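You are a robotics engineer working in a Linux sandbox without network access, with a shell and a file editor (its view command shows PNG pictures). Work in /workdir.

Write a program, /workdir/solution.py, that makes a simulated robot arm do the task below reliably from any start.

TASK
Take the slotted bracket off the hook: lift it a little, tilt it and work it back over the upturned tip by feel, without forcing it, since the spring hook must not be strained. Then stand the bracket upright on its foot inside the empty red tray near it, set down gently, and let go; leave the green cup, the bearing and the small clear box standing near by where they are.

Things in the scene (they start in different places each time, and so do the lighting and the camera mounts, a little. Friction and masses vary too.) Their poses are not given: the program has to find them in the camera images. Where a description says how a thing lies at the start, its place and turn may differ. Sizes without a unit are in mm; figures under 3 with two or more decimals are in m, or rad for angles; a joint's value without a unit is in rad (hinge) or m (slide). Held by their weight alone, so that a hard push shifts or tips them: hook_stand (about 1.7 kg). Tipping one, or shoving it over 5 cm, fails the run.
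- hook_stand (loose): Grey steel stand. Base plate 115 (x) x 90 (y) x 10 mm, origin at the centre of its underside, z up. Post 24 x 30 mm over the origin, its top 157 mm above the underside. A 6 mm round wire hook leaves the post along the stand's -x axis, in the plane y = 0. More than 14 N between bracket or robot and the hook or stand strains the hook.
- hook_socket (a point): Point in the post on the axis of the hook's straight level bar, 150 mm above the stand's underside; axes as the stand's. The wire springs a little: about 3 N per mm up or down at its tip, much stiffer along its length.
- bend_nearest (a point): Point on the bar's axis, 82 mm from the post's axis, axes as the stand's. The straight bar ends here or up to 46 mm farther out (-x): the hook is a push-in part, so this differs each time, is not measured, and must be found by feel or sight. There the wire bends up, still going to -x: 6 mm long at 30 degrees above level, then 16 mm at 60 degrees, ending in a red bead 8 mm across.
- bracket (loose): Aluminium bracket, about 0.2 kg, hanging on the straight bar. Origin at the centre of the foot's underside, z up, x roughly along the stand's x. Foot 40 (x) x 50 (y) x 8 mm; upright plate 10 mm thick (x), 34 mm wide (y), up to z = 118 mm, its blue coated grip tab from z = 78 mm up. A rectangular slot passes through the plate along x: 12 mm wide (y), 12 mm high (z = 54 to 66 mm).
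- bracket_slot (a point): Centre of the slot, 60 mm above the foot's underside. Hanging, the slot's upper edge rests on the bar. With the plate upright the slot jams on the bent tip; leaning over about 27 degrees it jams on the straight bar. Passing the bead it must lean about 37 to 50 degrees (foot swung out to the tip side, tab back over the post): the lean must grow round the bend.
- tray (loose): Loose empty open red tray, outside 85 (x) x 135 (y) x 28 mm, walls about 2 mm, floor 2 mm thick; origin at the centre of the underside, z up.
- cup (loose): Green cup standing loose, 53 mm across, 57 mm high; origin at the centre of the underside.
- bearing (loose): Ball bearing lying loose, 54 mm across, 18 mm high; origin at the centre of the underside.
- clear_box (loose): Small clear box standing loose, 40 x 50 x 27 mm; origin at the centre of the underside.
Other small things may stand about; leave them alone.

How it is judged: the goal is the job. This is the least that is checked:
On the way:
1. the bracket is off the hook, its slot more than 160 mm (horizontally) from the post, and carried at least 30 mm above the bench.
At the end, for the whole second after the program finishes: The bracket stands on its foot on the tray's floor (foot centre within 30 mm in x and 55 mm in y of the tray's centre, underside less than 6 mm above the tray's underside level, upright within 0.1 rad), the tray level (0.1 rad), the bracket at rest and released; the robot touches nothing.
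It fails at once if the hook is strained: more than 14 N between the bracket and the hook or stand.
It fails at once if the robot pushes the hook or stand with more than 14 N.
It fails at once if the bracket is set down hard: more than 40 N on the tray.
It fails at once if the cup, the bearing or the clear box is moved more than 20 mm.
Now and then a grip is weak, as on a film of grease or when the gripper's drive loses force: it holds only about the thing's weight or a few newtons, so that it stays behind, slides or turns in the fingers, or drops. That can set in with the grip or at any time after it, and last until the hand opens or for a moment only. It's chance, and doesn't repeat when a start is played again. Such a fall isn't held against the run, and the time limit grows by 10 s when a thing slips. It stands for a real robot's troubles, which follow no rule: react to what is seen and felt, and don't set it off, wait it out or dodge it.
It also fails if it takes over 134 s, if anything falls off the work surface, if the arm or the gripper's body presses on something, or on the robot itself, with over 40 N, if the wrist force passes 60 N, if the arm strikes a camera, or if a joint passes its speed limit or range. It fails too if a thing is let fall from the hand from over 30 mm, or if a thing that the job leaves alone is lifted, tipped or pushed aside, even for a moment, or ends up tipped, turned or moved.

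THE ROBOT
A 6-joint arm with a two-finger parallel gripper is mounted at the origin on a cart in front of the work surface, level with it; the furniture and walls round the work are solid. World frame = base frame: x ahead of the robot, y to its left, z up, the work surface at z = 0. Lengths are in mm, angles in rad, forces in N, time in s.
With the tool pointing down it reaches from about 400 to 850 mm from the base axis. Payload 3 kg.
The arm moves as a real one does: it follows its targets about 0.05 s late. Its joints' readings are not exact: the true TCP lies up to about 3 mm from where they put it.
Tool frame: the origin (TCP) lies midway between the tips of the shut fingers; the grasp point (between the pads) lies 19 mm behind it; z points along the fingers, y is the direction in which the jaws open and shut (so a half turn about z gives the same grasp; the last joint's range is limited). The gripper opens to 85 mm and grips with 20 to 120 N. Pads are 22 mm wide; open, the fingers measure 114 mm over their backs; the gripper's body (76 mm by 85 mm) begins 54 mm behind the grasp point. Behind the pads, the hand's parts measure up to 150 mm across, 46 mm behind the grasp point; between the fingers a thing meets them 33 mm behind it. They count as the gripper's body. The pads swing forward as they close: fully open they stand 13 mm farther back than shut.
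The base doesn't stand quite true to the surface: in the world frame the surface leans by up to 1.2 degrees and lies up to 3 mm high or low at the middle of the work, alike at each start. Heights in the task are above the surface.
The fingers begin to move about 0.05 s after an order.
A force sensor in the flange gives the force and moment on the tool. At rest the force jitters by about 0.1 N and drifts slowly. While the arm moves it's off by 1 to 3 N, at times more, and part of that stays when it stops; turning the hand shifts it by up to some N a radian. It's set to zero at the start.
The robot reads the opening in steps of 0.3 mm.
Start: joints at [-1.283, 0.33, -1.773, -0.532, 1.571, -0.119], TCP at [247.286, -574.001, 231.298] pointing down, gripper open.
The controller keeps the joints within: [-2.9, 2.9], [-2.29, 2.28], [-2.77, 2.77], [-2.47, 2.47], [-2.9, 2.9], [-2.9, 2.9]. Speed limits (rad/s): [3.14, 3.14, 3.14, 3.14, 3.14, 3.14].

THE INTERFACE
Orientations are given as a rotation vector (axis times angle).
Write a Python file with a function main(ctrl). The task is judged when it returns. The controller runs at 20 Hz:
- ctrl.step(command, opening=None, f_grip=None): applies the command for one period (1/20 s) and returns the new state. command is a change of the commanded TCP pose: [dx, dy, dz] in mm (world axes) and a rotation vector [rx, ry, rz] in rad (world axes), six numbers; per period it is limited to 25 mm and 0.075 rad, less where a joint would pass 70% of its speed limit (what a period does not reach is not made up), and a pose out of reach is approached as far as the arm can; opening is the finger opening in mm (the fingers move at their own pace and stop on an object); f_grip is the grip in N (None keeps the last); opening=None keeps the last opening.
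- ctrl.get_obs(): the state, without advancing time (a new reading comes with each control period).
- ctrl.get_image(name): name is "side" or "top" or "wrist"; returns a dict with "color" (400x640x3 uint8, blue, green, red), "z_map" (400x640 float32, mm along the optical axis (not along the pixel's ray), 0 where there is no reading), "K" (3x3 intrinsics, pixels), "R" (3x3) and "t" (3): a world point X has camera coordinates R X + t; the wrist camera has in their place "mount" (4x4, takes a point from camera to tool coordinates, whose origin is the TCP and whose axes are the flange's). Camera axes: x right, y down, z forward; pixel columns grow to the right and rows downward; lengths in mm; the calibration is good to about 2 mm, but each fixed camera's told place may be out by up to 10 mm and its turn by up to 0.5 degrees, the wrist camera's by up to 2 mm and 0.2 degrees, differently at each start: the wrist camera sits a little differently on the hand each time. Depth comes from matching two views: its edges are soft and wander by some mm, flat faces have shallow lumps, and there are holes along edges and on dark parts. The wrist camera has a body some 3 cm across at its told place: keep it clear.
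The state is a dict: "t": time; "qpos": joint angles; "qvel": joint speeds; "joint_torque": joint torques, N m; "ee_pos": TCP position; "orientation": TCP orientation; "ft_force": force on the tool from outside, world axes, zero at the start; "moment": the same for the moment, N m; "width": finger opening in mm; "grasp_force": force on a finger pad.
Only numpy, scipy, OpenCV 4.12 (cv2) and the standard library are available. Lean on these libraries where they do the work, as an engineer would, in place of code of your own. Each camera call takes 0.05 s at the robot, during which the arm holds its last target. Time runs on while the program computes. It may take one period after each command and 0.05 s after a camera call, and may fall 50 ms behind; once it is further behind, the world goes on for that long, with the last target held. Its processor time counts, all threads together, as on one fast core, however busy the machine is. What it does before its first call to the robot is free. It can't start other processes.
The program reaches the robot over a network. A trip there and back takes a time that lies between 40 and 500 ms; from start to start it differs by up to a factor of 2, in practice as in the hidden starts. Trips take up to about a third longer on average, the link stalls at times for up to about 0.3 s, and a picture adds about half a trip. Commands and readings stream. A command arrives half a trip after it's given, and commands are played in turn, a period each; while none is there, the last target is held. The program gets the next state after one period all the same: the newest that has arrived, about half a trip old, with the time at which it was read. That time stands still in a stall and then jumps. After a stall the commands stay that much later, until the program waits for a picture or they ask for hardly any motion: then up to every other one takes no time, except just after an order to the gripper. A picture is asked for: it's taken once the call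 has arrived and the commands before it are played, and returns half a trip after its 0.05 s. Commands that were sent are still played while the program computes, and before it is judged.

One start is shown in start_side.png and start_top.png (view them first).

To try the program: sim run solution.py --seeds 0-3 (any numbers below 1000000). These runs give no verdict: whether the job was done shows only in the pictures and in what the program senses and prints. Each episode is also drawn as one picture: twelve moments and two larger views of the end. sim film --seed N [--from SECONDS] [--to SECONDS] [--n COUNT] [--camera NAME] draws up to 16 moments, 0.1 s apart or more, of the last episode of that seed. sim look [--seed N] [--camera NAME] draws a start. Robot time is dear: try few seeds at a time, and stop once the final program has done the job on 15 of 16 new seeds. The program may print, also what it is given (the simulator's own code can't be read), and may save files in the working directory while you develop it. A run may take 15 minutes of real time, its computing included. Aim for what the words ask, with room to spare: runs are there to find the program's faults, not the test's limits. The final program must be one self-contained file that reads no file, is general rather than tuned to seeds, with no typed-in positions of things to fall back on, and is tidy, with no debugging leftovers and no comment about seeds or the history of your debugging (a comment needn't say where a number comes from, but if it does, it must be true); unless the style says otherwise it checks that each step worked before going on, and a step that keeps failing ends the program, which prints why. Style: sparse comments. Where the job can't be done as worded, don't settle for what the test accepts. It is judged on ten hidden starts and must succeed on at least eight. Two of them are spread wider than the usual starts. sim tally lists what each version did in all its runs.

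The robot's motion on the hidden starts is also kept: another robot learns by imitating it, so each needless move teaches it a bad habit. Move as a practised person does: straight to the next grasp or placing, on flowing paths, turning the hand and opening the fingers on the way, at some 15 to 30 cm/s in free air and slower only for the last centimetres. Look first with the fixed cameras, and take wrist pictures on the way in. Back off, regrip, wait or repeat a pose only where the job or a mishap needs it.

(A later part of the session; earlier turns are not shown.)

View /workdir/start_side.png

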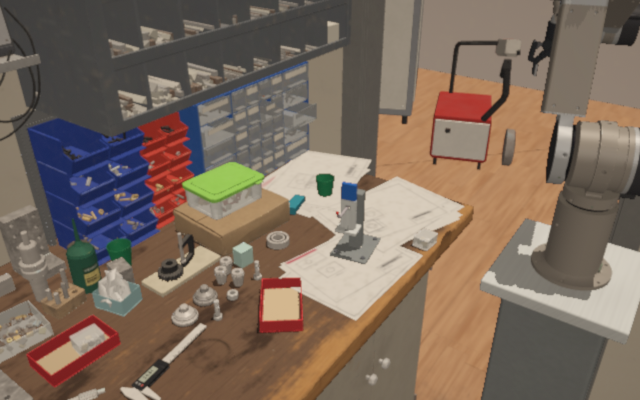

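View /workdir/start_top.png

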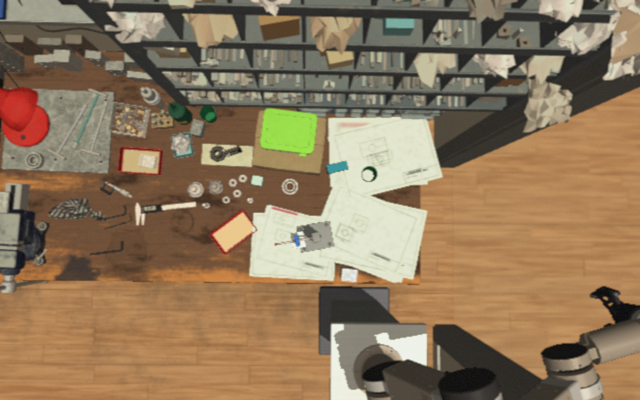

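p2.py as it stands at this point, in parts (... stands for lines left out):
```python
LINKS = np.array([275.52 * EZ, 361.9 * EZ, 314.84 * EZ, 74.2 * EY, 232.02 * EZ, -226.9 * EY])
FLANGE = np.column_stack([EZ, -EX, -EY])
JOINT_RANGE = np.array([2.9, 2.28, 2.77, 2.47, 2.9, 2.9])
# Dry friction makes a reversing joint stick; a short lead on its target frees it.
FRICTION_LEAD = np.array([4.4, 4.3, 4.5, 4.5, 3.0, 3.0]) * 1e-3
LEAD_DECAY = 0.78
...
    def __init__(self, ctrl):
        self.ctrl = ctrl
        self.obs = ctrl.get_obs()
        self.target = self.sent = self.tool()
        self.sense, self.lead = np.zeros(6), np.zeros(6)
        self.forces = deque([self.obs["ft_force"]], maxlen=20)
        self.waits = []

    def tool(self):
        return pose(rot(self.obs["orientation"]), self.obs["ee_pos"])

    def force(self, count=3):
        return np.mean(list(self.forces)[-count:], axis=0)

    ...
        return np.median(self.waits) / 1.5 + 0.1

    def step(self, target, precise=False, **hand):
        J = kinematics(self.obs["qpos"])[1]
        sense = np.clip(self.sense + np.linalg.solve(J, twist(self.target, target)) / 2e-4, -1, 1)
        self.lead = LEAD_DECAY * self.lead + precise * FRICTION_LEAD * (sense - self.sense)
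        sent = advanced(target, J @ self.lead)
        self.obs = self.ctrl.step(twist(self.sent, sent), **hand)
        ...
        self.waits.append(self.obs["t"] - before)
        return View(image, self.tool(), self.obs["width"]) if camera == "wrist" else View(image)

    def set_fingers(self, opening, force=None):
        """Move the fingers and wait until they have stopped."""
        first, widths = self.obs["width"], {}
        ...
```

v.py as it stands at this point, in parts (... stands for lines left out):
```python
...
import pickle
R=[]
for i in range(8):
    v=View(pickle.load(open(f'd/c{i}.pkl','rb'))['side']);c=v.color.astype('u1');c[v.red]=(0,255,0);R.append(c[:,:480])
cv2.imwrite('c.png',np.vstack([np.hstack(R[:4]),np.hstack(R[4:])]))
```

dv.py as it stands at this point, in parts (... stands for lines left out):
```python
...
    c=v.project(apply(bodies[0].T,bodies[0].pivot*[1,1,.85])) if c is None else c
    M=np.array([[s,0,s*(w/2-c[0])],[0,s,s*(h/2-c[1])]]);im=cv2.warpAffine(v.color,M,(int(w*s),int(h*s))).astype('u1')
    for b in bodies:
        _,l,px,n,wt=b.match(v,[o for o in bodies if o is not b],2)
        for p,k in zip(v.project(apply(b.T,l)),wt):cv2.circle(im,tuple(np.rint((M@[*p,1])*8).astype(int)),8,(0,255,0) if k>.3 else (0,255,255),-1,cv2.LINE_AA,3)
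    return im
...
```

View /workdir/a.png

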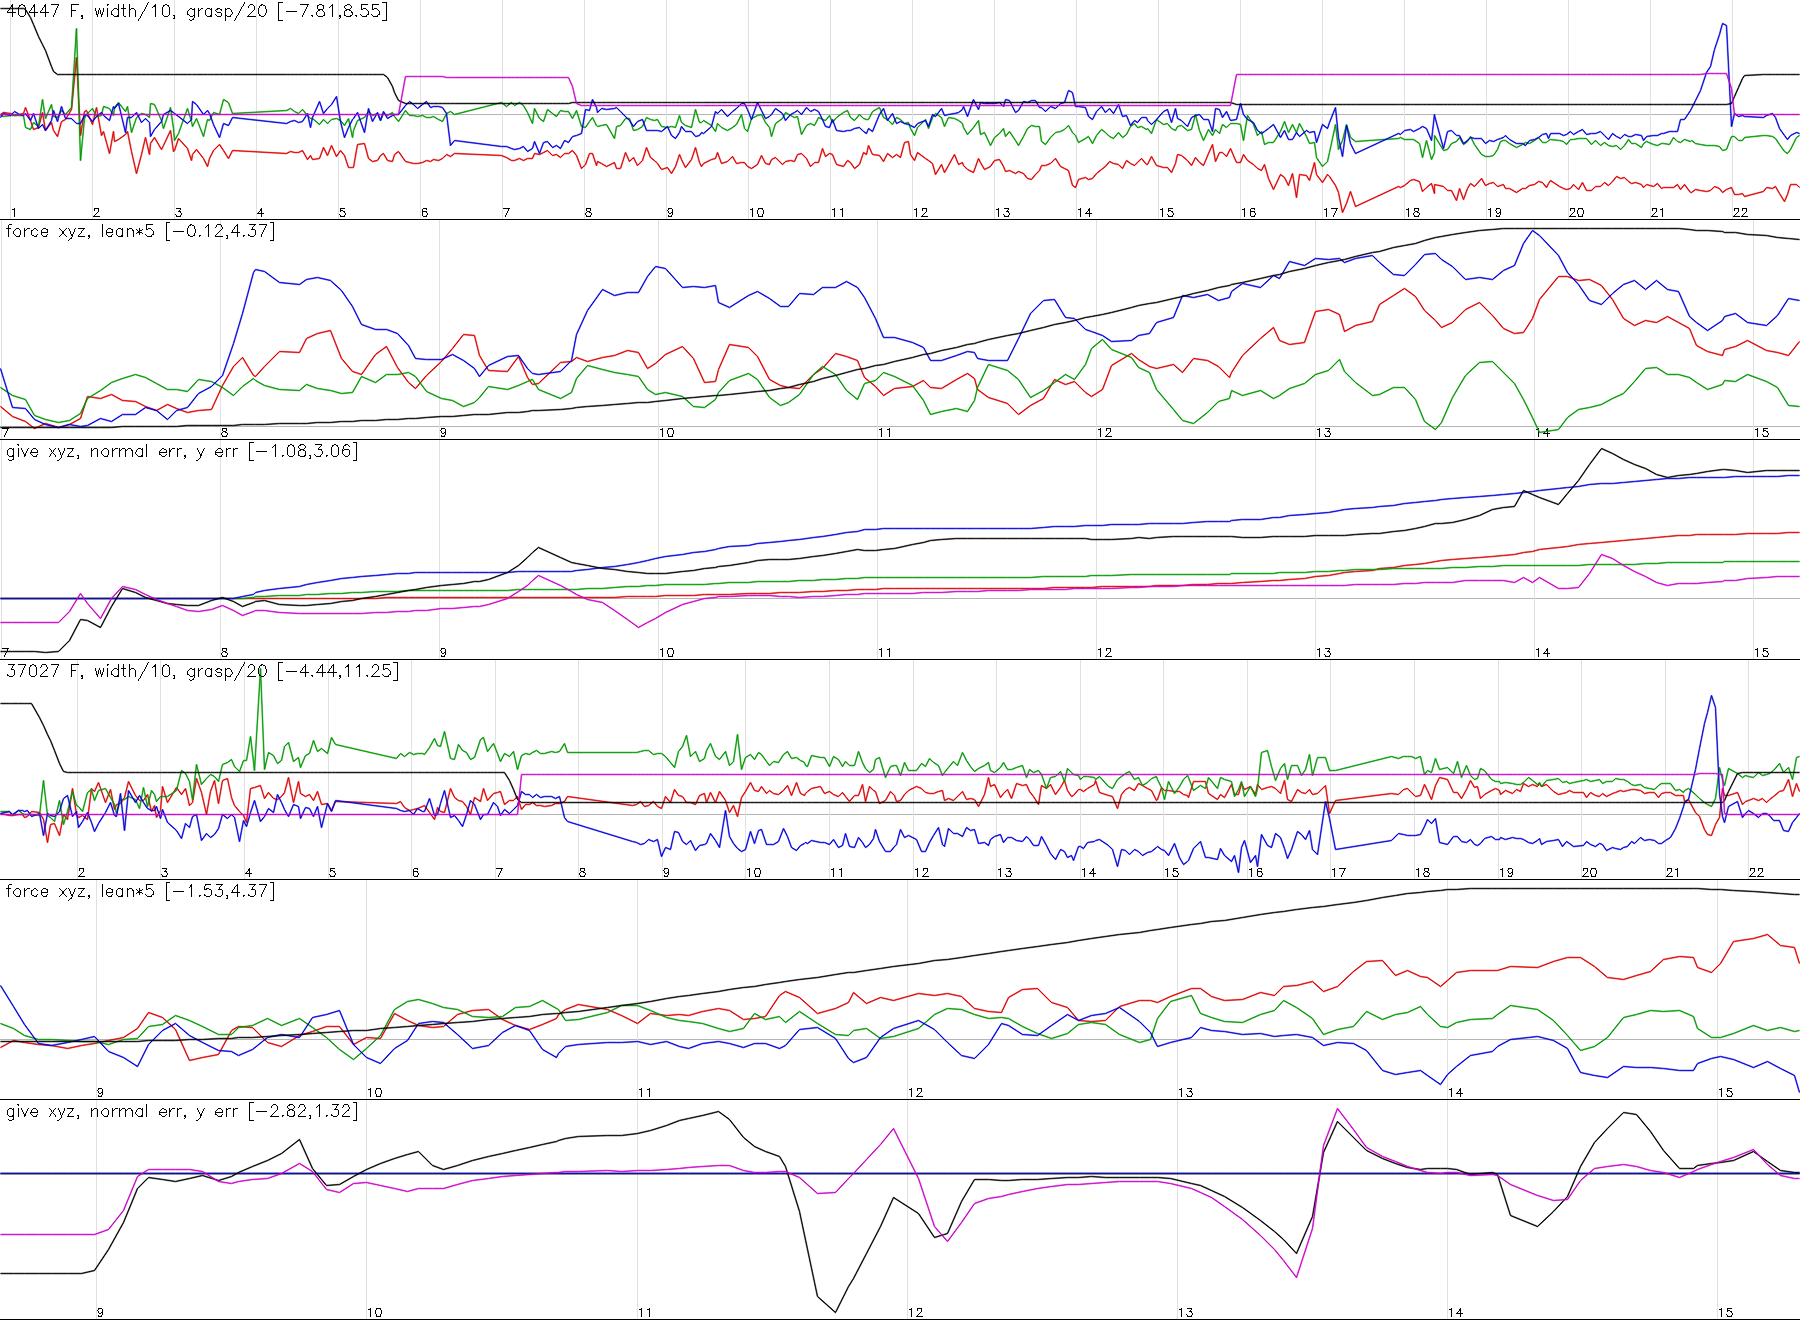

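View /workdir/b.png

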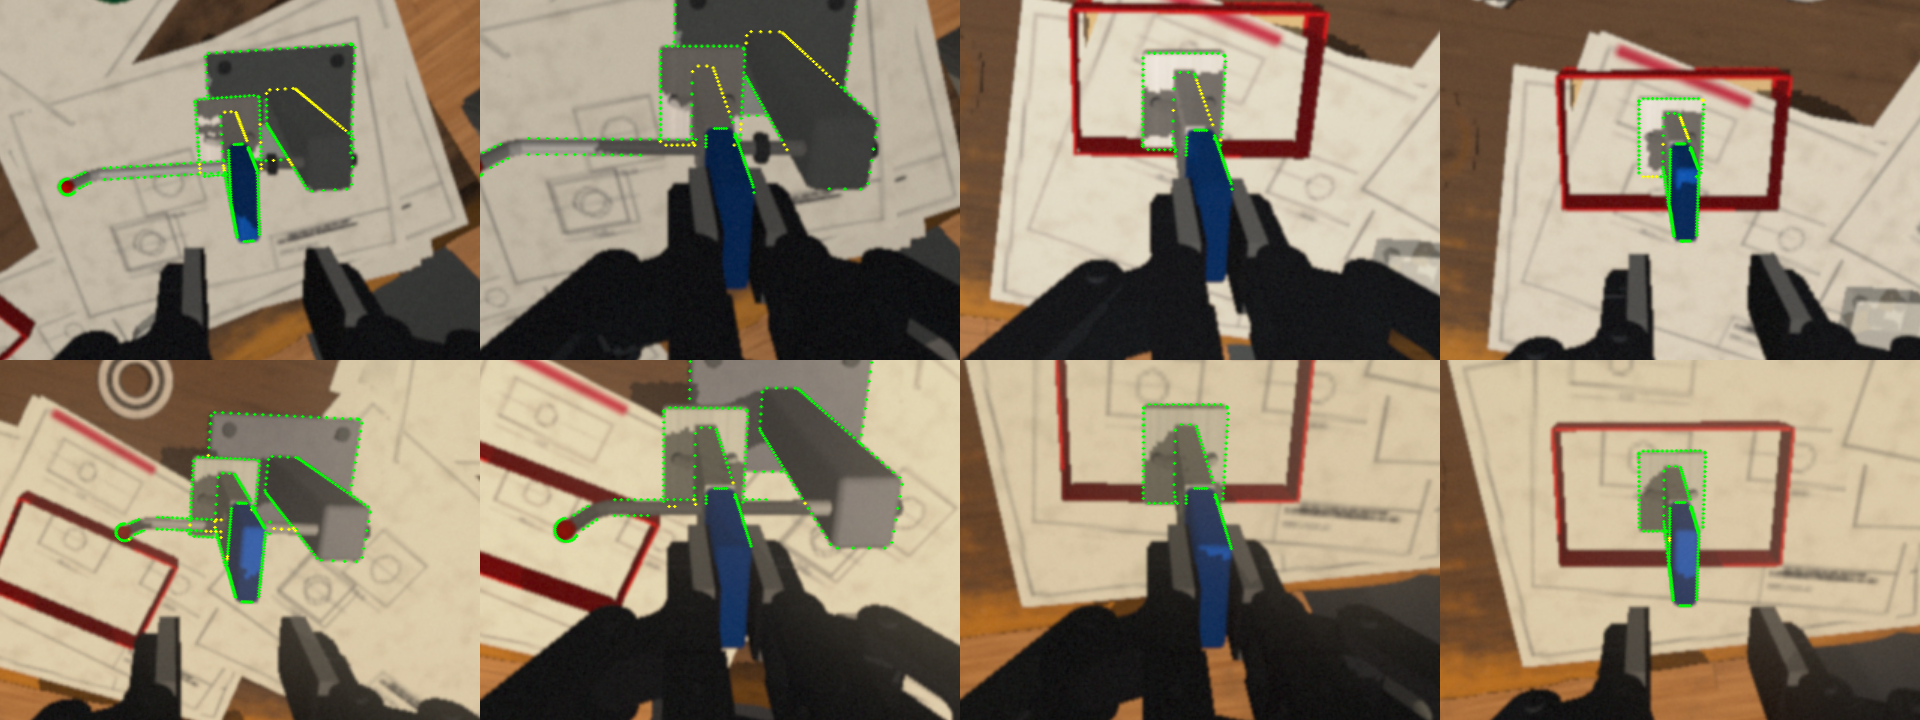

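```bash
cd /workdir; python3 - <<'E'
s=open('p1.py').read()
# tray: thin walls
s=s.replace('''    gaps = cv2.distanceTransform((~view.red).astype(np.uint8), cv2.DIST_L2, 3)
''','''    gaps = cv2.distanceTransform((~view.red).astype(np.uint8), cv2.DIST_L2, 3)
    # A wall seen edge-on is only a faint reddish line.
    faint = cv2.morphologyEx(view.color @ np.float32([0.4, -1.4, 1]), cv2.MORPH_TOPHAT, np.ones((5, 5)))
    gaps = np.minimum(gaps, 0.5 + cv2.distanceTransform((faint < 18).astype(np.uint8), cv2.DIST_L2, 3))
''').replace("itertools.product((-50, -25, 0, 25, 50), repeat=2)","itertools.product(range(-60, 61, 20), repeat=2)").replace("if miss < 1 and","if miss < 1.2 and")
s=s.replace('''    start = min(guesses, key=lambda T: np.minimum(misses(T), 8).mean())
''','''    guesses = np.array(guesses)
    trials = walls[::2] @ guesses[:, :3, :3].transpose(0, 2, 1) + guesses[:, None, :3, 3]
    nearness = view.sample(np.maximum(8 - gaps, 0), trials.reshape(-1, 3))
    start = guesses[nearness.reshape(len(guesses), -1).mean(1).argmax()]
''')
# single-view fit
a=s.index("    def match(");b=s.index("def tempered")
s=s[:a]+'''    def match_edges(self, view, others, span):
        parts = self.outline(apply(inv(self.T), view.eye))
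        local, tangents = (np.vstack(column) for column in zip(*parts))
        points = apply(self.T, local)
        seen = self.visible(view, points, others, 0.5)
        pixels, normals, weights = view.find_edges(points, tangents @ self.T[:3, :3].T, span)
        return local[seen], pixels[seen], normals[seen], weights[seen]

    def match_faces(self, view, others):
        local = np.vstack([box_faces(apply(inv(self.T), view.eye), box) for box in self.boxes])
        points = apply(self.T, local)
        depths = view.sample(view.depth * view.faces, points)
        seen = self.visible(view, points, others, 3) & (abs(apply(view.P, points)[:, 2] - depths) < 10)
        return local[seen], depths[seen]

    def fit(self, view, sigma, others=(), spans=(8, 5, 3, 2)):
        """Refine the pose, trusted to sigma so far. Returns the share of outline found."""
        sigma = np.array(sigma, float)
        still = np.zeros(len(sigma))
        total = still.copy()

        def edge_errors(x):
            return ((view.project(self.place(edges, x)) - pixels) * normals).sum(1)

        def residuals(x):
            depth_errors = apply(view.P, self.place(faces, x))[:, 2] / depths - 1
            return np.r_[weights * tempered(edge_errors(x) / (0.3 * span)),
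                         2 * tempered(depth_errors / 0.005), (total + x) / sigma]

        for span in spans:
            edges, pixels, normals, weights = self.match_edges(view, others, span)
            faces, depths = self.match_faces(view, others)
            x = least_squares(residuals, still, x_scale=sigma, max_nfev=6).x
            self.accept(x)
            total += x
        found = (abs(edge_errors(still)) < 1) & (weights > 0.3)
        return found.sum() / max(len(found), 20)


'''+s[b:]
s=s.replace("stand.fit([view], (4, 4, 2, 0.01, 0.01, 0.04, 4), (8, 5, 3, 2), [bracket])","stand.fit(view, (4, 4, 2, 0.01, 0.01, 0.04, 4), [bracket])").replace("bracket.fit([view], (4, 4, 2, 0.03, 0.03, 0.1), (8, 5, 3, 2), [stand])","bracket.fit(view, (4, 4, 2, 0.03, 0.03, 0.1), [stand])")
a=s.index("    def slot(self)");b=s.index("class Stand")
s=s[:a]+'''    def tab_overlap(self, view, mask):
        """How well the modelled tab covers a patch of blue, from 0 to 1."""
        hull = cv2.convexHull(np.rint(view.project(apply(self.T, corners(TAB)))).astype(np.int32))
        tab = cv2.fillConvexPoly(np.zeros(mask.shape, np.uint8), hull, 1) > 0
        return (mask & tab).sum() / (mask | tab).sum()


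'''+s[b:]
s=s.replace('''    def place(self, points, x):
        on_tip''','''    def hook(self):
        return self.T @ pose(p=self.bend())

    def height(self, points):
        """Height over the bench itself; sheets of paper make it look higher."""
        return (points - self.T[:3, 3]) @ self.T[:3, 2]

    def skeleton(self):
        bend = self.bend()
        lines = [np.linspace(BAR_Z * EZ, bend, 16), np.linspace(bend, bend + 1.2 * BEAD, 4)]
        lines += [np.linspace(low, high, 10) for low, high in corners(POST).reshape(4, 2, 3)]
        plate = list(itertools.product(*np.linspace(*BASE[:, :2], 9).T, BASE[1:, 2]))
        return apply(self.T, np.vstack(lines + [plate]))

    def place(self, points, x):
        on_tip''')
s=s.replace('''def fit_tray(view, guesses, blockers=()):
    """Lay the tray's walls on the red pixels. Returns its pose and the mean miss in pixels."""
    rim = corners(TRAY)[[0, 2, 6, 4, 0]] * [0.976, 0.985, 0]
    ring = np.vstack([np.linspace(a, b, 14, endpoint=False) for a, b in zip(rim, rim[1:])])
    walls = np.vstack([ring + z * EZ for z in (11, 19, 27)])
''','''def tray_walls():
    rim = corners(TRAY + [[1], [-1]])[[0, 2, 6, 4, 0]] * [1, 1, 0]
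    ring = np.vstack([np.linspace(a, b, 14, endpoint=False) for a, b in zip(rim, rim[1:])])
    return np.vstack([ring + z * EZ for z in (11, 19, 27)])


def fit_tray(view, guesses, blockers=()):
    """Lay the tray's walls on the red pixels. Returns its pose and the mean miss in pixels."""
    walls = tray_walls()
''')
s+='''

def search_bracket(view, mask, guesses, sigma, others):
    """The bracket that best explains a patch of blue and what adjoins it, and its score."""
    blue = view.cloud(mask)
    if len(blue) < 20:
        return None, 0
    centre = np.median(blue, axis=0)
    metal = view.cloud(~view.blue & ~view.red, stride=2)
    metal = metal[(np.linalg.norm(metal - centre, axis=1) < 120) & (Bench(view).height(metal) > 5)]
    for body in (view.hand, *others):
        metal = metal[body.distance(metal) > 5]
    blue, metal = blue[::1 + len(blue) // 80], metal[::1 + len(metal) // 250]

    def misfit(T):
        return tempered(np.r_[box_distance(apply(inv(T), blue), TAB),
                              np.minimum(Bracket(T).distance(metal), 15)] / 3)

    found = []
    for T in sorted(guesses, key=lambda T: np.linalg.norm(misfit(T)))[:5]:
        bracket = Bracket(T)
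        bracket.accept(least_squares(lambda x: np.r_[misfit(bracket.nudged(x)), x / sigma],
                                     np.zeros(6), x_scale=sigma, max_nfev=12).x)
        share = bracket.fit(view, sigma, others)
        found.append((bracket, share * min(1, bracket.tab_overlap(view, mask) / 0.6)))
    return max(found, key=lambda item: item[1])


def find_held(view, held, others):
    """The bracket between the pads, where it can only have slid or turned in their plane."""
    jaw = abs(held[1, :3]) > 0.7
    sigma = np.r_[np.where(jaw, 2, 4), np.where(jaw, 0.1, 0.004)]
    bracket = Bracket(view.tool @ held)
    found = [(bracket, bracket.fit(view, sigma, others))]
    if found[0][1] < 0.65:
        guesses = [view.tool @ pose(rot(turn * EY), slide * EZ) @ held
                   for turn in np.linspace(-1, 1, 21) for slide in range(-5, 26, 5)]
        found.append(search_bracket(view, view.blue & (view.depth < 230), guesses, sigma, others))
    bracket, score = max(found, key=lambda item: item[1])
    if score < 0.35:
        raise Failure("the bracket cannot be made out in the hand")
    return bracket


def loose_tabs(view, stand):
    """Blue patches within reach, as (place, mask)."""
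    for _, mask in blobs(view.blue, 10 if view.tool is None else 80):
        points = view.cloud(mask)
        if len(points) > 4:
            place = np.median(points, axis=0)
            if in_reach(place) and -25 < stand.height(place) < 225 and np.median(flat(points - place)) < 25:
                yield place, mask


def find_fallen(view, stand):
    found = [(None, 0)]
    for place, mask in loose_tabs(view, stand):
        turns = [rot(yaw * EZ) @ rot(np.radians(pitch) * EY) @ rot(spin * EZ)
                 for yaw in np.arange(24) * np.pi / 12
                 for pitch in (0, 60, 78, 96, 112) for spin in (0, np.pi / 2)]
        guesses = [pose(R, place - R @ TAB.mean(0) - 0.4 * (abs(R[2]) @ np.ptp(TAB, axis=0)) * EZ)
                   for R in turns]
        found.append(search_bracket(view, mask, guesses, np.repeat([4, 0.1], 3), [stand]))
    bracket, score = max(found, key=lambda item: item[1])
    return bracket if score > 0.4 else None


def find_obstacles(view, stand, bracket):
    """Points on the stand and on whatever else rises from the bench, bar bracket and tray."""
    rows, cols = view.depth.shape
    pixels = np.dstack(np.meshgrid(np.arange(0, cols, 2), np.arange(0, rows, 2)))
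    depth = view.depth[::2, ::2]
    points = view.eye + view.rays(pixels) * depth[..., None]
    heights = stand.height(points) * (depth > 0)
    smeared = cv2.dilate((heights > 80).astype(np.uint8), np.ones((9, 9))) > view.faces[::2, ::2]
    reddish = cv2.dilate(view.red.astype(np.uint8), np.ones((13, 13)))[::2, ::2] > 0
    points = points[(heights > 15) & ~smeared & ~reddish & (depth > 175) & in_reach(points)]
    points = points[np.unique(np.rint(points / 10) @ (1e6, 1e3, 1), return_index=True)[1]]
    return np.vstack([points[(bracket.distance(points) > 10) & (stand.distance(points) > 10)],
                      stand.skeleton()])
'''
open('p1.py','w').write(s)

s=open('p2.py').read()
s=s.replace('''        self.target = self.sent = self.tool()
        self.sense, self.lead = np.zeros(6), np.zeros(6)
''','''        self.sense, self.lead = np.zeros(6), np.zeros(6)
        self.align()
''').replace('''    def force(self, count=3):''','''    def align(self):
        """Take the pose read at rest as the commanded one."""
        self.target = self.sent = self.tool()
        self.q = self.obs["qpos"]

    def holding(self):
        return self.obs["width"] > 5

    def force(self, count=3):''')
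s=s.replace('''        J = kinematics(self.obs["qpos"])[1]
        sense = np.clip(self.sense + np.linalg.solve(J, twist(self.target, target)) / 2e-4, -1, 1)
''','''        T, J = kinematics(self.q)
        change = np.linalg.solve(J, twist(T, target))
        if abs(change).max() > JOINT_STEP and np.linalg.norm(twist(self.target, target)) > 0.01:
            self.step(advanced(self.target, twist(self.target, target) / 2), precise, **hand)
            self.step(target, precise)
            return
        self.q = self.q + change
        sense = np.clip(self.sense + change / 2e-4, -1, 1)
''').replace("# Dry friction","JOINT_STEP = 0.08\n# Dry friction")
a=s.index("    def set_fingers")
s=s[:a]+'''    def close(self, force):
        steady = 0
        for _ in range(40):
            last = self.obs
            self.step(self.target, opening=0, f_grip=force)
            if self.obs["t"] > last["t"]:
                stopped = abs(self.obs["width"] - last["width"]) < 0.35
                steady = (steady + 1) * (stopped and (self.obs["grasp_force"] > 0.5 or not self.holding()))
            if steady >= 2:
                break
        self.align()

    def open(self, opening):
        enough = (self.obs["width"] + opening) / 2
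        for _ in range(30):
            self.step(self.target, opening=opening)
            if self.obs["width"] >= enough:
                return
        raise Failure("the fingers do not open")


def hand_boxes(width):
    half = width / 2
    fingers = [np.array([[-11, half, -38], [11, half + 9, 0]]),
               np.array([[-12, half + 7, -48], [12, half + 15, -10]])]
    span = min(75, half + 48)
    return np.array(fingers + [np.sort(box * [1, -1, 1], axis=0) for box in fingers] + [
        [[-20, -span, -115], [20, span, -50]],
        [[-43, -43, -260], [43, 43, -73]],
        [[0, -42, -170], [106, 4, -120]]])  # the wrist camera


def gap(T, boxes, points):
    """Distance from boxes at pose T to the nearest of the points."""
    local = apply(inv(T), points)[:, None]
    return np.maximum(boxes[:, 0] - local, local - boxes[:, 1]).max(2).min(initial=np.inf)


def first_good(options, merit, enough):
    """The first option with enough merit, or else the best one, and its merit."""
    best = None, -np.inf
    for option in options:
        value = merit(option)
        if value >= enough:
            return option, value
        if value > best[1]:
            best = option, value
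    return best


# ------------------------------------------------------------------ the job

GRIP_FORCE, FULL_FORCE, GRIP_DEPTH, OPENING = 60., 120., 32., 32.
LIFT, HOVER, STANDOFF = 3.5, 46., 75.
TRIES = 5

# The way of the slot's centre that keeps clear of the wire:
# distance out from the bend, height over the bar's axis, and lean in degrees.
PASSAGE = np.array([(-12, 0, 5), (-6, 0, 9), (-2.5, 0.3, 14), (-0.6, 1, 19), (1.3, 1.8, 26),
                    (3, 2.8, 33), (4.6, 4, 40), (6.2, 5.4, 46), (7.5, 7, 49), (8.7, 9, 50),
                    (10.9, 13.2, 50), (13.2, 16.9, 50), (17, 21.6, 50), (23, 28.5, 50)])


class Mishap(Exception):
    """A step did not work, but may be tried again."""


def tab_grip(roll, spin):
    """The tool in the bracket's frame, its pads on the tab's broad faces."""
    R = rot(spin * EZ) @ rot(-roll * EX) @ np.column_stack([EY, EX, -EZ])
    return pose(R, (TAB[1, 2] - GRIP_DEPTH / 2) * EZ + GRIP_DEPTH / 2 * R[:, 2])


def backed(tool, distance):
    return tool @ pose(p=-distance * EZ)


def slot_pose(out, up, lean):
    return pose(rot(lean * EY), (-out, 0, up))


def passage(start):
    """(out, up, lean) for each period, from a place on the bar to beyond the bead."""
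    rows = np.vstack([(start, 0, 0), PASSAGE[PASSAGE[:, 0] > start + 1]]) * [1, 1, np.pi / 180]
    changes = np.diff(rows, axis=0)
    speeds = np.interp(rows[1:, 0], (-12, -2.5, 11, 23), (28, 9, 9, 25))
    times = np.r_[0, np.cumsum(np.maximum(flat(changes) / speeds, abs(changes[:, 2]) / 0.22))]
    way = PchipInterpolator(times, rows)(np.arange(-0.3, times[-1], DT).clip(0))
    way = np.pad(way, ((0, 10), (0, 0)), "reflect", reflect_type="odd")
    return gaussian_filter1d(way, 2.5, axis=0, mode="nearest")[:-10]


class Job:
    def __init__(self, arm):
        self.arm = arm
        top, side = arm.look("top"), arm.look("side")
        self.tab, self.post = find_hanging_tab(top, Bench(top))
        self.tray = find_tray(side, Bench(side), self.post)
        self.stand = self.obstacles = self.held = None

    def run(self):
        fallen = None
        for _ in range(TRIES):
            try:
                self.carry(*(self.take_off_hook() if fallen is None else self.pick_up(fallen)))
                self.set_down()
                return
            except Mishap as mishap:
                print(f"Mishap: {mishap}.")
                fallen = self.find_again()
                if fallen is not None and self.in_tray(fallen):
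                    return
        raise Failure(f"the bracket is not in the tray after {TRIES} tries")

    def grip_is_weak(self):
        return self.arm.obs["grasp_force"] < 0.6 * GRIP_FORCE

    def check_held(self):
        if not self.arm.holding():
            raise Mishap("the bracket is not in the fingers")

    def in_tray(self, bracket):
        T = inv(self.tray) @ bracket.T
        return (abs(T[:3, 3]) < (24, 49, 7)).all() and angle(T[:3, 2], EZ) < 0.07

    def on_bench(self, T):
        up = self.stand.T[:3, 2]
        return pose(frame(T[:3, 0], up), T[:3, 3] - self.stand.height(T[:3, 3]) * up)

    def see_tray(self, view, bracket):
        guesses = [self.tray @ pose(rot(turn * EZ), (x, y, 0)) for turn in np.linspace(-0.3, 0.3, 7)
                   for x, y in itertools.product(range(-32, 33, 8), repeat=2)]
        tray, miss = fit_tray(view, guesses, [view.hand, bracket, self.stand])
        print('  tray miss %.2f' % miss, twist(self.tray, tray))  #DBG
        if miss < 1.5:
            self.tray = tray
        return miss < 1.5

    def see_held(self, view):
        """Update the bracket's pose in the hand. Returns the camera's offset along the jaws."""
        seen = inv(view.tool) @ find_held(view, self.held, [self.stand]).T
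        offset = apply(seen, Bracket.pivot)[1]
        self.held = shifted(seen, -offset * EY)
        return offset * view.tool[:3, 1]

    def see_on_hook(self):
        """Measure bracket and hook in one picture. Returns the slot's place from the bend."""
        view = self.arm.look("wrist")
        self.check_held()
        offset = self.see_held(view)
        bracket = Bracket(shifted(view.tool @ self.held, offset))
        if self.stand.fit(view, (2, 2, 2, 0.003, 0.003, 0.005, 0.5), [bracket], (6, 3, 2)) < 0.4:
            raise Failure("the hook is not where it was")
        NOTE('on hook', view, self.stand, bracket)  #DBG
        self.stand.T = shifted(self.stand.T, -offset)
        return apply(inv(self.stand.hook()) @ view.tool @ self.held, SLOT)

    def choose_grip(self, hanging):
        """The plainest grip on the tab that leaves the joints room for the lean."""
        def room(grip):
            leaning = hanging @ pose(p=SLOT) @ slot_pose(40, 10, np.radians(50)) @ pose(p=-SLOT)
            return joint_margin(curve(self.arm.target, hanging @ grip)[15::15] + [leaning @ grip], self.arm.q)

        grips = (tab_grip(roll, spin) for spin in (0, np.pi) for roll in (0, 0.2, -0.2, 0.4, -0.4))
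        grip, margin = first_good(grips, room, 0.2)
        if margin < 0.03:
            raise Failure("the hook is out of the arm's range")
        return grip

    def take_off_hook(self):
        arm = self.arm
        hanging = pose(frame(self.post - self.tab, EZ), self.tab - TAB_SEEN_Z * EZ)
        grip = self.choose_grip(hanging)
        over = backed(hanging @ grip, STANDOFF + 10)
        ends = np.array([arm.target[:3, 3], over[:3, 3]])
        round_base = np.r_[unit(ends[:, :2].sum(0)) * flat(ends).mean(), ends[:, 2].max() + 15]
        arm.follow(paced(curve(arm.target, over, [round_base]), arrival=25), opening=OPENING)

        view = arm.look("wrist")
        self.stand, bracket = find_hook(view, Bench(view))
        NOTE('hang', view, self.stand, bracket)  #DBG
        self.obstacles = find_obstacles(view, self.stand, bracket)
        self.tray = self.on_bench(self.tray)
        rest = apply(inv(self.stand.hook()) @ bracket.T, SLOT)[2]
        goal = bracket.T @ grip
        arm.follow(paced(curve(arm.target, goal, [backed(goal, d)[:3, 3] for d in (60, 35)], (0, 0.5))))

        for _ in range(TRIES):
            arm.close(GRIP_FORCE)
            self.check_held()
            self.held = inv(grip)
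            arm.follow(paced([arm.target, shifted(arm.target, LIFT * EZ)], speed=8), precise=True)
            slot = self.see_on_hook()
            if self.grip_is_weak() or slot[2] - rest < 1:
                print("The bracket did not come up firmly; gripping again.")
            else:
                way = passage(-slot[0])
                free = self.stand.hook() @ slot_pose(*way[-1]) @ pose(p=-SLOT)
                route = self.plan_carry(free, unit(self.stand.T[:3, :3] @ (-1, 0, 0.4)), 170)
                if self.work_over_tip(way):
                    return *route, 25
                slot = self.see_on_hook()
            drop = np.clip(slot[2] - rest - 0.5, 0.01, LIFT)
            arm.follow(paced([arm.target, shifted(arm.target, -drop * EZ)], speed=6), precise=True)
            arm.open(OPENING)
            goal = self.stand.hook() @ pose(p=np.array([slot[0], slot[1], rest]) - SLOT) @ grip
            arm.follow(paced([arm.target, goal], speed=20, entry=0, arrival=1), precise=True)
        raise Failure("the bracket keeps slipping or jamming on the hook")

    def work_over_tip(self, way):
        """Follow the passage, yielding to the wire. On trouble, return to the bar and say False."""
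        arm, hook, held = self.arm, self.stand.hook(), self.held
        to_tool = pose(p=-SLOT) @ inv(held)
        misfit = twist(slot_pose(*way[0]), inv(hook) @ arm.target @ inv(to_tool))
        along, last = PchipInterpolator(np.arange(len(way)), way), len(way) - 1
        zero = arm.obs["ft_force"]
        arm.forces.extend([zero] * 10)
        give, progress, rate, usual_support, trouble = np.zeros(3), 0., 1., 0., None
        for tick in range(2 * last + 400):
            out, up, lean = along(progress)
            slot = slot_pose(out, up, lean)
            force = (arm.force() - zero) @ hook[:3, :3]
            across = force - (force @ slot[:3, 0]) * slot[:3, 0]
            # The sensor's zero wanders as the hand turns, so the limits widen with the lean.
            excess = np.clip(np.linalg.norm(across) - 1.5 - 1.5 * lean, 0, 5)
            give = np.clip(give + 0.2 / arm.delay() * DT * excess * unit(across), -4, 4)
            load = np.linalg.norm(force) - 2 * lean
            rate = min(rate + 0.15, np.interp(load, (4, 7, 8.5), (1, 0, -1)))
            slot = shifted(advanced(slot, misfit * max(0, 1 - tick / 12)), give)
            arm.step(hook @ slot @ to_tool, precise=True)
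            LOG.append((arm.obs['t'], out, up, lean, *force, *give, *apply(inv(hook) @ arm.tool() @ held, SLOT), twist(np.eye(4), inv(hook) @ arm.tool() @ held)[4], arm.obs['grasp_force']))  #DBG
            self.check_held()

            if trouble:
                if out <= PASSAGE[0, 0] or progress == 0:
                    upright = hook @ pose(p=slot[:3, 3]) @ to_tool
                    arm.follow(paced([arm.target, upright], speed=50), precise=True)
                    print(f"The bracket {trouble} on the hook; gripping again.")
                    return False
            elif progress == last:
                return True
            elif out < -BEAD[0]:
                # A wire that starts to bear the weight is the sign of a slip.
                support = (arm.force(8) - zero) @ hook[:3, :3] @ slot[:3, 2]
                usual_support += (support - usual_support) * DT / 2.5
                if self.grip_is_weak():
                    trouble = "came loose"
                elif tick > last + 200:
                    trouble = "jammed"
                elif support - usual_support > 1.4:
                    usual_support = support
                    self.see_held(arm.look("wrist"))
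                    print('  check %.1f out %.0f' % (arm.obs['t'], out), apply(self.held, SLOT) - apply(held, SLOT))  #DBG
                    if np.linalg.norm(apply(self.held, SLOT) - apply(held, SLOT)) > 1.5:
                        trouble = "slipped"
                if trouble:
                    rate = 0.
            progress = np.clip(progress + (-rate if trouble else rate), 0, last)
        raise Failure("the bracket is stuck on the hook")

    def carry_path(self, start, spot, vias):
        slots = curve(start @ pose(p=SLOT), self.tray @ spot @ pose(p=SLOT + HOVER * EZ), vias, (0.08, 0.9))
        to_tool = pose(p=-SLOT) @ inv(self.held)
        return [T @ to_tool for T in slots]

    def spots(self, start):
        """Places on the tray's floor, square to its walls, the handiest first."""
        spots = [pose(rot(k * np.pi / 2 * EZ), (0, y, TRAY_FLOOR)) for k in range(4) for y in (0, -20, 20)]
        return sorted(spots, key=lambda T: np.linalg.norm(twist(start, self.tray @ T)[3:]) + abs(T[1, 3]) / 50)

    def plan_carry(self, start, away, from_post=0):
        """A place in the tray, and via points for the slot that keep clear of everything."""
        slot = apply(start, SLOT)
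        middle = (slot + self.tray[:3, 3]) / 2
        points = self.obstacles[flat(self.obstacles - middle) < flat(slot - middle) + 170]
        hand, load = hand_boxes(self.release_opening()), np.array(Bracket.boxes)
        hull = np.vstack([corners(FOOT), corners(TAB)])

        def routes():
            for spot in self.spots(start):
                hover = apply(self.tray @ spot, SLOT + HOVER * EZ)
                for reach, rise in ((50, 0), (85, 0), (125, 0), (85, 60), (125, 130)):
                    leave = slot + reach * away + rise * EZ / 2
                    above = np.r_[hover[:2], max(leave[2] - 25 + rise / 2, hover[2] + 35)]
                    yield spot, [leave, above]

        def room(route):
            path = self.carry_path(start, *route)[4::4]
            slots = np.array([apply(T @ self.held, SLOT) for T in path])
            if flat(slots - self.stand.T[:3, 3]).max() < from_post or joint_margin(path[::2], self.arm.q) < 0.08:
                return -np.inf
            leaving = np.maximum(0, 18 - 0.3 * np.linalg.norm(slots - slot, axis=1))
            return min(allowance + min(gap(T, hand, points), gap(T @ self.held, load, points),
                                       self.stand.height(apply(T @ self.held, hull)).min())
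                       for T, allowance in zip(path, leaving))

        route, clearance = first_good(routes(), room, 16)
        print('  route %.0f' % clearance, route and (route[0][:3, 3], route[1][0] - slot))  #DBG
        if clearance < 5:
            raise Failure("there is no clear way to the tray")
        return route

    def release_opening(self):
        return abs(self.held[1, :3]) @ np.ptp(TAB, axis=0) + 22

    def carry(self, spot, vias, entry):
        self.spot = spot
        path = self.carry_path(self.arm.target @ self.held, spot, vias)
        for target in paced(path, speed=240, entry=entry, arrival=25):
            self.arm.step(target, f_grip=FULL_FORCE if self.grip_is_weak() else None)
            self.check_held()

    def set_down(self):
        arm = self.arm
        for attempt in range(TRIES):
            view = arm.look("wrist")
            self.check_held()
            offset = self.see_held(view)
            bracket = Bracket(shifted(view.tool @ self.held, offset))
            NOTE('hover', view, self.stand, bracket)  #DBG
            if not self.see_tray(view, bracket) and attempt == 0:
                raise Failure("the tray is not under the bracket")
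            if self.lower(shifted(self.tray @ self.spot @ inv(self.held), -offset)):
                break
        else:
            raise Failure("the bracket does not come to rest on the tray's floor")
        arm.open(self.release_opening())
        arm.follow(paced([arm.target, backed(arm.target, 65)], arrival=30))
        view = arm.look("wrist")
        bracket = Bracket(self.tray @ self.spot)
        share = bracket.fit(view, (4, 4, 2, 0.03, 0.03, 0.1), [self.stand])
        NOTE('end %.2f %s' % (share, show(inv(self.tray) @ bracket.T)), view, self.stand, bracket)  #DBG
        if share < 0.45 or not self.in_tray(bracket):
            raise Mishap("the bracket is not standing where it was put")

    def lower(self, goal):
        """Go down until the foot is felt to touch. False if a fresh look is needed first."""
        arm, up = self.arm, self.tray[:3, 2]
        near = shifted(goal, 2.5 * up)
        height = (arm.target[:3, 3] - near[:3, 3]) @ up
        squeeze, zero = arm.obs["grasp_force"], arm.obs["ft_force"][2]
        arm.forces.extend([arm.obs["ft_force"]] * 14)
        for target in paced(curve(arm.target, near, [near[:3, 3] + 0.75 * height * up], (0, 0.6)), arrival=5):
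            arm.step(target)
            self.check_held()
            bumped = np.array(arm.forces)[-2:, 2].min() - zero > 7
            if bumped or abs(arm.obs["grasp_force"] - squeeze) > 0.3 * GRIP_FORCE:
                arm.follow(paced([arm.target, shifted(arm.tool(), 3 * up)], entry=60))
                return False
        creep = 0.9 / arm.delay() * DT
        for tick in range(int(9 / creep)):
            arm.step(shifted(arm.target, -creep * up), precise=True)
            self.check_held()
            pushes = np.array(arm.forces)[:, 2]
            push = pushes[-2:].min()
            if push - zero > 6 or (tick * DT > arm.delay() and push - np.median(pushes[:-3]) > 1.8):
                print('  touch', twist(goal, arm.tool())[:3], 'delay %.2f' % arm.delay())  #DBG
                arm.step(arm.tool(), precise=True)
                return True
        return False

    def look_down_on(self, place, height):
        arm = self.arm
        R = frame(place, -EZ)
        goal = pose(R, np.r_[place[:2], height] - 25 * R[:, 0])
        rise = backed(arm.target, 30)[:3, 3]
        rise[2] = max(rise[2], height)
        paths = (curve(arm.target, shifted(goal, extra * EZ), [rise + over * EZ, goal[:3, 3] + over * EZ], (0.1, 1))
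                 for extra, over in ((0, 0), (0, 100), (50, 50), (100, 100)))
        hand = hand_boxes(OPENING)
        path, _ = first_good(paths, lambda path: min(gap(T, hand, self.obstacles) for T in path[10::5]), 20)
        arm.follow(paced(path, arrival=25), opening=OPENING)
        return arm.look("wrist")

    def find_again(self):
        """The bracket on the bench, or None if it still hangs on the hook."""
        lost_at = self.arm.tool()[:3, 3]
        for camera in ("side", "top", "wrist"):
            view = self.look_down_on(lost_at, 270) if camera == "wrist" else self.arm.look(camera)
            places = [place for place, _ in loose_tabs(view, self.stand)]
            if not places:
                continue
            place = min(places, key=lambda p: flat(p - lost_at))
            if self.stand.height(place) > 140 and flat(place - self.post) < 160:
                self.tab = place + (HANG_Z + TAB_SEEN_Z - self.stand.height(place)) * EZ
                self.arm.open(OPENING)
                self.arm.follow(paced([self.arm.target, shifted(backed(self.arm.target, 30), 30 * EZ)]))
                return None
            view = self.look_down_on(place, place[2] + 130)
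            bracket = find_fallen(view, self.stand)
            if bracket is not None:
                NOTE('fallen %s' % show(bracket.T), view, self.stand, bracket)  #DBG
                self.see_tray(view, bracket)
                far = self.obstacles[flat(self.obstacles - place) > 120]
                self.obstacles = np.vstack([far, find_obstacles(view, self.stand, bracket)])
                return bracket
        raise Failure("the bracket was lost and is not to be seen")

    def choose_pick(self, bracket):
        """A grip on the fallen bracket from which it can also be stood up, and its opening."""
        points = self.obstacles[flat(self.obstacles - bracket.T[:3, 3]) < 280]
        walls = apply(self.tray, tray_walls())
        options = []
        for jaw, slant, z, depth, spare in itertools.product(
                (EX, -EX, EY, -EY), np.radians(range(-75, 76, 15)), (100, 85, 72, 42), (14, 8, 3, -1), (18, 9)):
            ahead = rot(slant * jaw) @ -EZ
            grip = pose(np.column_stack([np.cross(jaw, ahead), jaw, ahead]), z * EZ + depth * ahead)
            tool = bracket.T @ grip
            if tool[2, 2] > -0.45:
                continue
            opening = abs(jaw) @ np.ptp(TAB, axis=0) + spare
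            boxes = hand_boxes(opening)
            lying, standing = (T[2, 3] + (boxes * T[2, :3]).min(1).sum(1) for T in (inv(self.stand.T) @ tool, grip))
            if (lying.min() < 2 or lying[4:].min() < 10 or standing.min() < 20 or standing[4:].min() < 36
                    or gap(grip, boxes[4:], np.vstack([corners(TAB), corners(FOOT)])) < 5):
                continue
            cost = (angle(tool[:3, 2], -EZ) ** 2 + slant ** 2 - 0.05 * depth - 0.03 * spare + abs(z - 80) / 80
                    + 0.2 * np.linalg.norm(twist(self.arm.target, tool)[3:]))
            options.append((cost, grip, opening))

        def room(option):
            grip, opening = option
            tool, boxes = bracket.T @ grip, hand_boxes(opening)
            # The tray may be brushed; other things may not.
            clearance = min(min(gap(T, boxes, points) - 3, gap(T, boxes, walls) + 1)
                            for T in (tool, backed(tool, 25), backed(tool, 55)))
            if clearance < -2:
                return -np.inf
            way_in = curve(self.arm.target, tool)[15::15]
            for spot in self.spots(bracket.T):
                if spot[1, 3] == 0:
                    end = self.tray @ spot @ grip
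                    if (gap(end, boxes, self.obstacles) > 12
                            and joint_margin(way_in + curve(tool, end)[15::15], self.arm.q) > 0.18):
                        return clearance
            return -np.inf

        choice, _ = first_good((option[1:] for option in sorted(options, key=lambda o: o[0])), room, 4)
        print('  pick', len(options), _, choice and (show(choice[0]), choice[1]))  #DBG
        if choice is None:
            raise Failure("the fallen bracket lies where it cannot be gripped")
        return choice

    def pick_up(self, bracket):
        arm = self.arm
        grip, opening = self.choose_pick(bracket)
        near, hand = backed(bracket.T @ grip, 55), hand_boxes(opening)
        paths = (curve(arm.target, near, [np.r_[backed(near, back)[:2, 3], max(arm.target[2, 3], near[2, 3]) + rise]])
                 for rise in (0, 80, 160) for back in (30, -40, 100))
        path, clearance = first_good(paths, lambda path: min(gap(T, hand, self.obstacles) for T in path[5::5]), 12)
        if clearance < 2:
            raise Failure("there is no clear way to the fallen bracket")
        arm.follow(paced(path, arrival=25), opening=opening)
        view = arm.look("wrist")
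        if bracket.fit(view, (3, 3, 3, 0.03, 0.03, 0.03), [self.stand]) < 0.35:
            raise Mishap("the bracket does not lie as it seemed to")
        NOTE('pick', view, self.stand, bracket)  #DBG
        zero = arm.obs["ft_force"]
        for target in paced(curve(arm.target, bracket.T @ grip, [backed(bracket.T @ grip, 40)[:3, 3]]),
                            speed=70, arrival=6):
            arm.step(target)
            if np.linalg.norm(arm.force(2) - zero) > 10:
                arm.follow(paced([arm.target, near], entry=100))
                raise Mishap("the fingers met something on the way in")
        arm.close(GRIP_FORCE)
        self.check_held()
        self.held = inv(grip)
        return *self.plan_carry(bracket.T, EZ), 10


def main(ctrl):
    try:
        Job(Arm(ctrl)).run()
        print("The bracket stands in the tray.")
    except Failure as failure:
        print(f"Stopped: {failure}.")
'''
s=s.replace("self.stand = self.obstacles = self.held = None","self.stand = self.obstacles = self.held = self.spot = None")
open('p2.py','w').write(s)
s=open('p1.py').read()
s=s.replace("HANG_Z + 103","HANG_Z + TAB_SEEN_Z").replace("BAR_Z, HANG_Z = 150., 87.","TRAY_FLOOR, BAR_Z, HANG_Z = 2., 150., 87.\nTAB_SEEN_Z = 103.  # about the middle of the blue, seen from above")
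open('p1.py','w').write(s)
E
sed -i 's/grip_pose()/tab_grip(0,0)/' p3.py; sed -i 's/_,l,px,n,wt=b.match(/l,px,n,wt=b.match_edges(/' dv.py
cat p1.py p2.py p3.py > dev.py
cat > v.py <<'E'
from dv import *
import pickle,time
for i in range(8):
    v=View(pickle.load(open(f'd/c{i}.pkl','rb'))['side']);t=time.process_time();T=find_tray(v,Bench(v),np.array([500,100,0]));print(show(T),fit_tray(v,[T])[1],time.process_time()-t)
q=np.array([-1.283, 0.33, -1.773, -0.532, 1.571, -0.119]);S=kinematics(q)[0]
for x,y in((420,-80),(420,100),(470,-40),(620,250)):
  for yaw in(-160,-130,-90,-45):
    R=rot(np.radians(yaw)*EZ);h=pose(R,np.array([x,y,87])-48*R[:,0]);le=h@pose(p=SLOT)@slot_pose(40,10,.87)@pose(p=-SLOT)
    print(x,y,yaw,np.array([joint_margin(curve(S,h@g)[15::15]+[le@g],q) for g in [tab_grip(r,s) for s in(0,np.pi) for r in(0,.2,-.2,.4,-.4)]]))
E
OMP_NUM_THREADS=1 python3 v.py && sim run dev.py --seeds 2-5
```

```text
[479.46 329.22 -10.34   0.     0.     8.11] 0.061813105 0.044083417000000014
[410.45 311.07   3.53   0.     0.   170.73] 0.14437865 0.044255886999999994
[444.78 373.05   1.33   0.     0.    32.95] 0.38600916 0.054368161000000026
[456.31 299.88  14.46   0.     0.    77.24] 0.1019024 0.03858034399999999
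[422.33 319.38  -1.27   0.     0.    95.21] 0.36965868 0.04223619599999995
[462.76 294.67   6.54   0.     0.   108.77] 0.19635919 0.03633383400000001
[415.8  338.68   8.24   0.     0.   147.59] 0.16491911 0.038379344999999954
[379.77 309.63   7.69   0.     0.    21.39] 0.48938343 0.026458890999999984
420 -80 -160 [-0.31  0.07 -0.55  0.12 -0.67 -0.31 -0.55  0.07 -0.67  0.12]
420 -80 -130 [ 0.06  0.26 -0.03  0.5  -0.55 -0.68 -0.71 -0.64 -0.83 -0.59]
420 -80 -90 [ 0.28  0.46  0.1   0.64 -0.05  0.01  0.03 -0.02 -0.05 -0.05]
420 -80 -45 [0.2  0.3  0.09 0.37 0.   0.2  0.09 0.28 0.   0.33]
420 100 -160 [-0.51 -0.4  -0.54 -0.18 -0.51 -0.51 -0.54 -0.4  -0.51 -0.18]
420 100 -130 [-0.17  0.08 -0.49  0.19 -0.66 -1.08 -1.16 -1.   -1.29 -0.92]
420 100 -90 [ 0.2   0.39  0.01  0.52 -0.17 -0.41 -0.43 -0.4  -0.44 -0.37]
420 100 -45 [ 0.15  0.26  0.05  0.39 -0.06  0.15  0.06  0.23 -0.06  0.22]
470 -40 -160 [-0.19  0.11 -0.36  0.24 -0.45 -0.19 -0.36  0.11 -0.45  0.24]
470 -40 -130 [ 0.18  0.3  -0.02  0.45 -0.38 -0.78 -0.82 -0.74 -0.99 -0.68]
470 -40 -90 [ 0.35  0.53  0.17  0.67  0.03 -0.1  -0.09 -0.11 -0.08 -0.13]
470 -40 -45 [0.29 0.37 0.2  0.46 0.09 0.29 0.2  0.36 0.09 0.36]
620 250 -160 [0.32 0.34 0.33 0.41 0.34 0.32 0.33 0.34 0.37 0.41]
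620 250 -130 [ 0.46  0.59  0.31  0.44  0.21 -1.31 -1.4  -1.19 -1.46 -1.12]
620 250 -90 [ 0.42  0.46  0.3   0.49  0.18 -0.58 -0.65 -0.56 -0.84 -0.52]
620 250 -45 [0.39 0.49 0.29 0.14 0.2  0.21 0.23 0.17 0.23 0.13]
seed 2: ran (24.77 s, 0.36 s of it while the program computed)
  peaks (forces smoothed over 0.04 s; joint_speed as a share of its limit): {'wrist_N': 10.54, 'joint_speed': 0.3}
  printed:
    5.5 hang L=108.8 slot [59.1  0.2 -3.7 -0.5 -0.4 -1.6] hand [  5.1  -6.4 -35.3  -0.9  -0.3  -0.1] w 32.1 g 0
    8.4 on hook L=108.7 slot [59.6 -0.7 -0.4 -1.1 -0.5 -1.3] hand [ 0.6 -0.2 60.1 -0.8 -0.1 -0.1] w 9.0 g 60
      route 19 (array([0., 0., 2.]), array([13.53, 44.36, 18.69]))
    18.9 hover L=108.7 slot [ -95.5 -154.6  -42.4    1.4    0.2  -40.2] hand [ 0.8  0.3 59.6  0.6 -0.1 -0.1] w 9.0 g 60
      tray miss 0.10 [ -8.3  -15.39  -0.03  -0.     0.    -0.02]
      touch [-0.01  0.09  1.16] delay 0.53
    23.2 end 0.95 [   0.99    0.      3.95   -0.14   -0.24 -179.71] L=108.7 slot [ -79.7 -156.9  -86.6   -0.    -0.1  -40.9] hand [-0.9  0.8 -4.   0.5 -0.4  0.1] w 32.1 g 0
    The bracket stands in the tray.
    key 45037 max felt 1.8 give [0. 0. 0.] qmax [1.28 0.66 2.27 1.68 2.41 1.56]
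seed 3: ran (21.62 s, 0.33 s of it while the program computed)
  peaks (forces smoothed over 0.04 s; joint_speed as a share of its limit): {'wrist_N': 10.96, 'joint_speed': 0.3}
  printed:
    4.4 hang L=85.5 slot [31.6 -0.3 -3.9  0.1 -0.4  1.7] hand [ -5.1  -1.5 -31.2  -0.5  -0.2  -0.1] w 32.1 g 0
    7.0 on hook L=85.9 slot [31.3 -0.5 -0.9  0.1 -0.5  1.8] hand [ 0.7 -0.8 58.8 -0.1 -0.1  0. ] w 9.0 g 60
      route 19 (array([0., 0., 2.]), array([26.44, 38.1 , 18.68]))
    16.3 hover L=85.9 slot [-115.2 -213.5  -40.4   -0.1    0.    21.7] hand [ 0.6 -0.7 59.2 -0.2 -0.1  0. ] w 9.0 g 60
      tray miss 0.17 [ 3.06 -6.75 -0.08  0.   -0.    0.01]
      touch [-0.11  0.17  0.56] delay 0.38
    20.1 end 0.85 [  0.91   0.84   2.16  -0.22   0.2  179.48] L=85.9 slot [-111.6 -208.3  -87.5   -0.2    0.2   21.6] hand [ 0.3  0.  -5.5 -0.3  0.2 -0.6] w 32.1 g 0
    The bracket stands in the tray.
    key 30163 max felt 1.5 give [0. 0. 0.] qmax [1.28 0.64 2.41 1.81 2.4  0.66]
seed 4: ran (23.32 s, 0.27 s of it while the program computed)
  peaks (forces smoothed over 0.04 s; joint_speed as a share of its limit): {'wrist_N': 12.5, 'joint_speed': 0.24}
  printed:
    5.2 hang L=110.3 slot [63.6 -0.3 -3.4 -0.1 -0.2  3. ] hand [  3.9   9.5 -28.7  -0.6   0.2   1.4] w 32.1 g 0
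    7.8 on hook L=110.5 slot [63.9 -0.8 -0.1 -1.1 -0.3  2.7] hand [ 0.3 -0.5 59.6 -1.  -0.1 -0.1] w 9.0 g 60
      route 25 (array([0., 0., 2.]), array([ 6.36, 78.48, 32.02]))
    17.9 hover L=110.5 slot [-35.5 -86.8 -41.8   1.3   0.1   9.6] hand [ 0.5 -0.2 58.8  0.2 -0.1 -0.1] w 9.0 g 60
      tray miss 0.19 [ 2.38 -7.11 -0.07  0.   -0.    0.  ]
      touch [-0.09 -0.13  0.24] delay 0.41
    21.9 end 0.94 [   0.06    0.04    2.98   -0.46    0.09 -179.98] L=110.5 slot [-28.4 -83.7 -86.7  -0.4   0.1   9.8] hand [ 0.2  1.9 -4.2 -0.1  0.1 -0.1] w 32.1 g 0
    The bracket stands in the tray.
    key 38343 max felt 2.5 give [0.   0.   0.01] qmax [1.28 0.51 2.35 1.45 2.44 0.41]
seed 5: ran (24.65 s, 0.28 s of it while the program computed)
  peaks (forces smoothed over 0.04 s; joint_speed as a share of its limit): {'wrist_N': 10.65, 'joint_speed': 0.32}
  printed:
    5.1 hang L=83.0 slot [28.8 -0.6 -4.3 -0.3 -0.5 -2.8] hand [  1.6   5.9 -26.5  -1.   -0.6  -2.3] w 32.1 g 0
    8.2 on hook L=83.1 slot [29.7 -0.4 -0.2 -1.  -0.5 -3. ] hand [ 0.6 -0.2 60.  -0.7 -0.  -0.1] w 9.0 g 60
      route 20 (array([0., 0., 2.]), array([27.91, 37.11, 18.53]))
    18.0 hover L=83.1 slot [-107.7 -273.2  -41.2    0.9    0.2  -34.6] hand [ 0.7  0.  59.5  0.2  0.1 -0.2] w 9.0 g 60
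      tray miss 0.24 [ 2.71 -9.81 -0.09 -0.    0.   -0.01]
      touch [0.04 0.14 0.32] delay 0.58
    23.2 end 0.96 [-1.06 -0.66  2.99  0.12  0.21 90.23] L=83.1 slot [-101.6 -263.8  -86.3    0.1    0.2  -35. ] hand [-0.1  1.4 -4.2  0.5  0.3  0.1] w 32.1 g 0
    The bracket stands in the tray.
    key 36115 max felt 3.8 give [0. 0. 0.] qmax [1.28 0.69 2.3  1.77 2.39 1.67]
seed 2 drawn, picture: /workdir/pics/film_19_2.png
seed 3 drawn, picture: /workdir/pics/film_19_3.png
seed 4 drawn, picture: /workdir/pics/film_19_4.png
seed 5 drawn, picture: /workdir/pics/film_19_5.png
4 run
```

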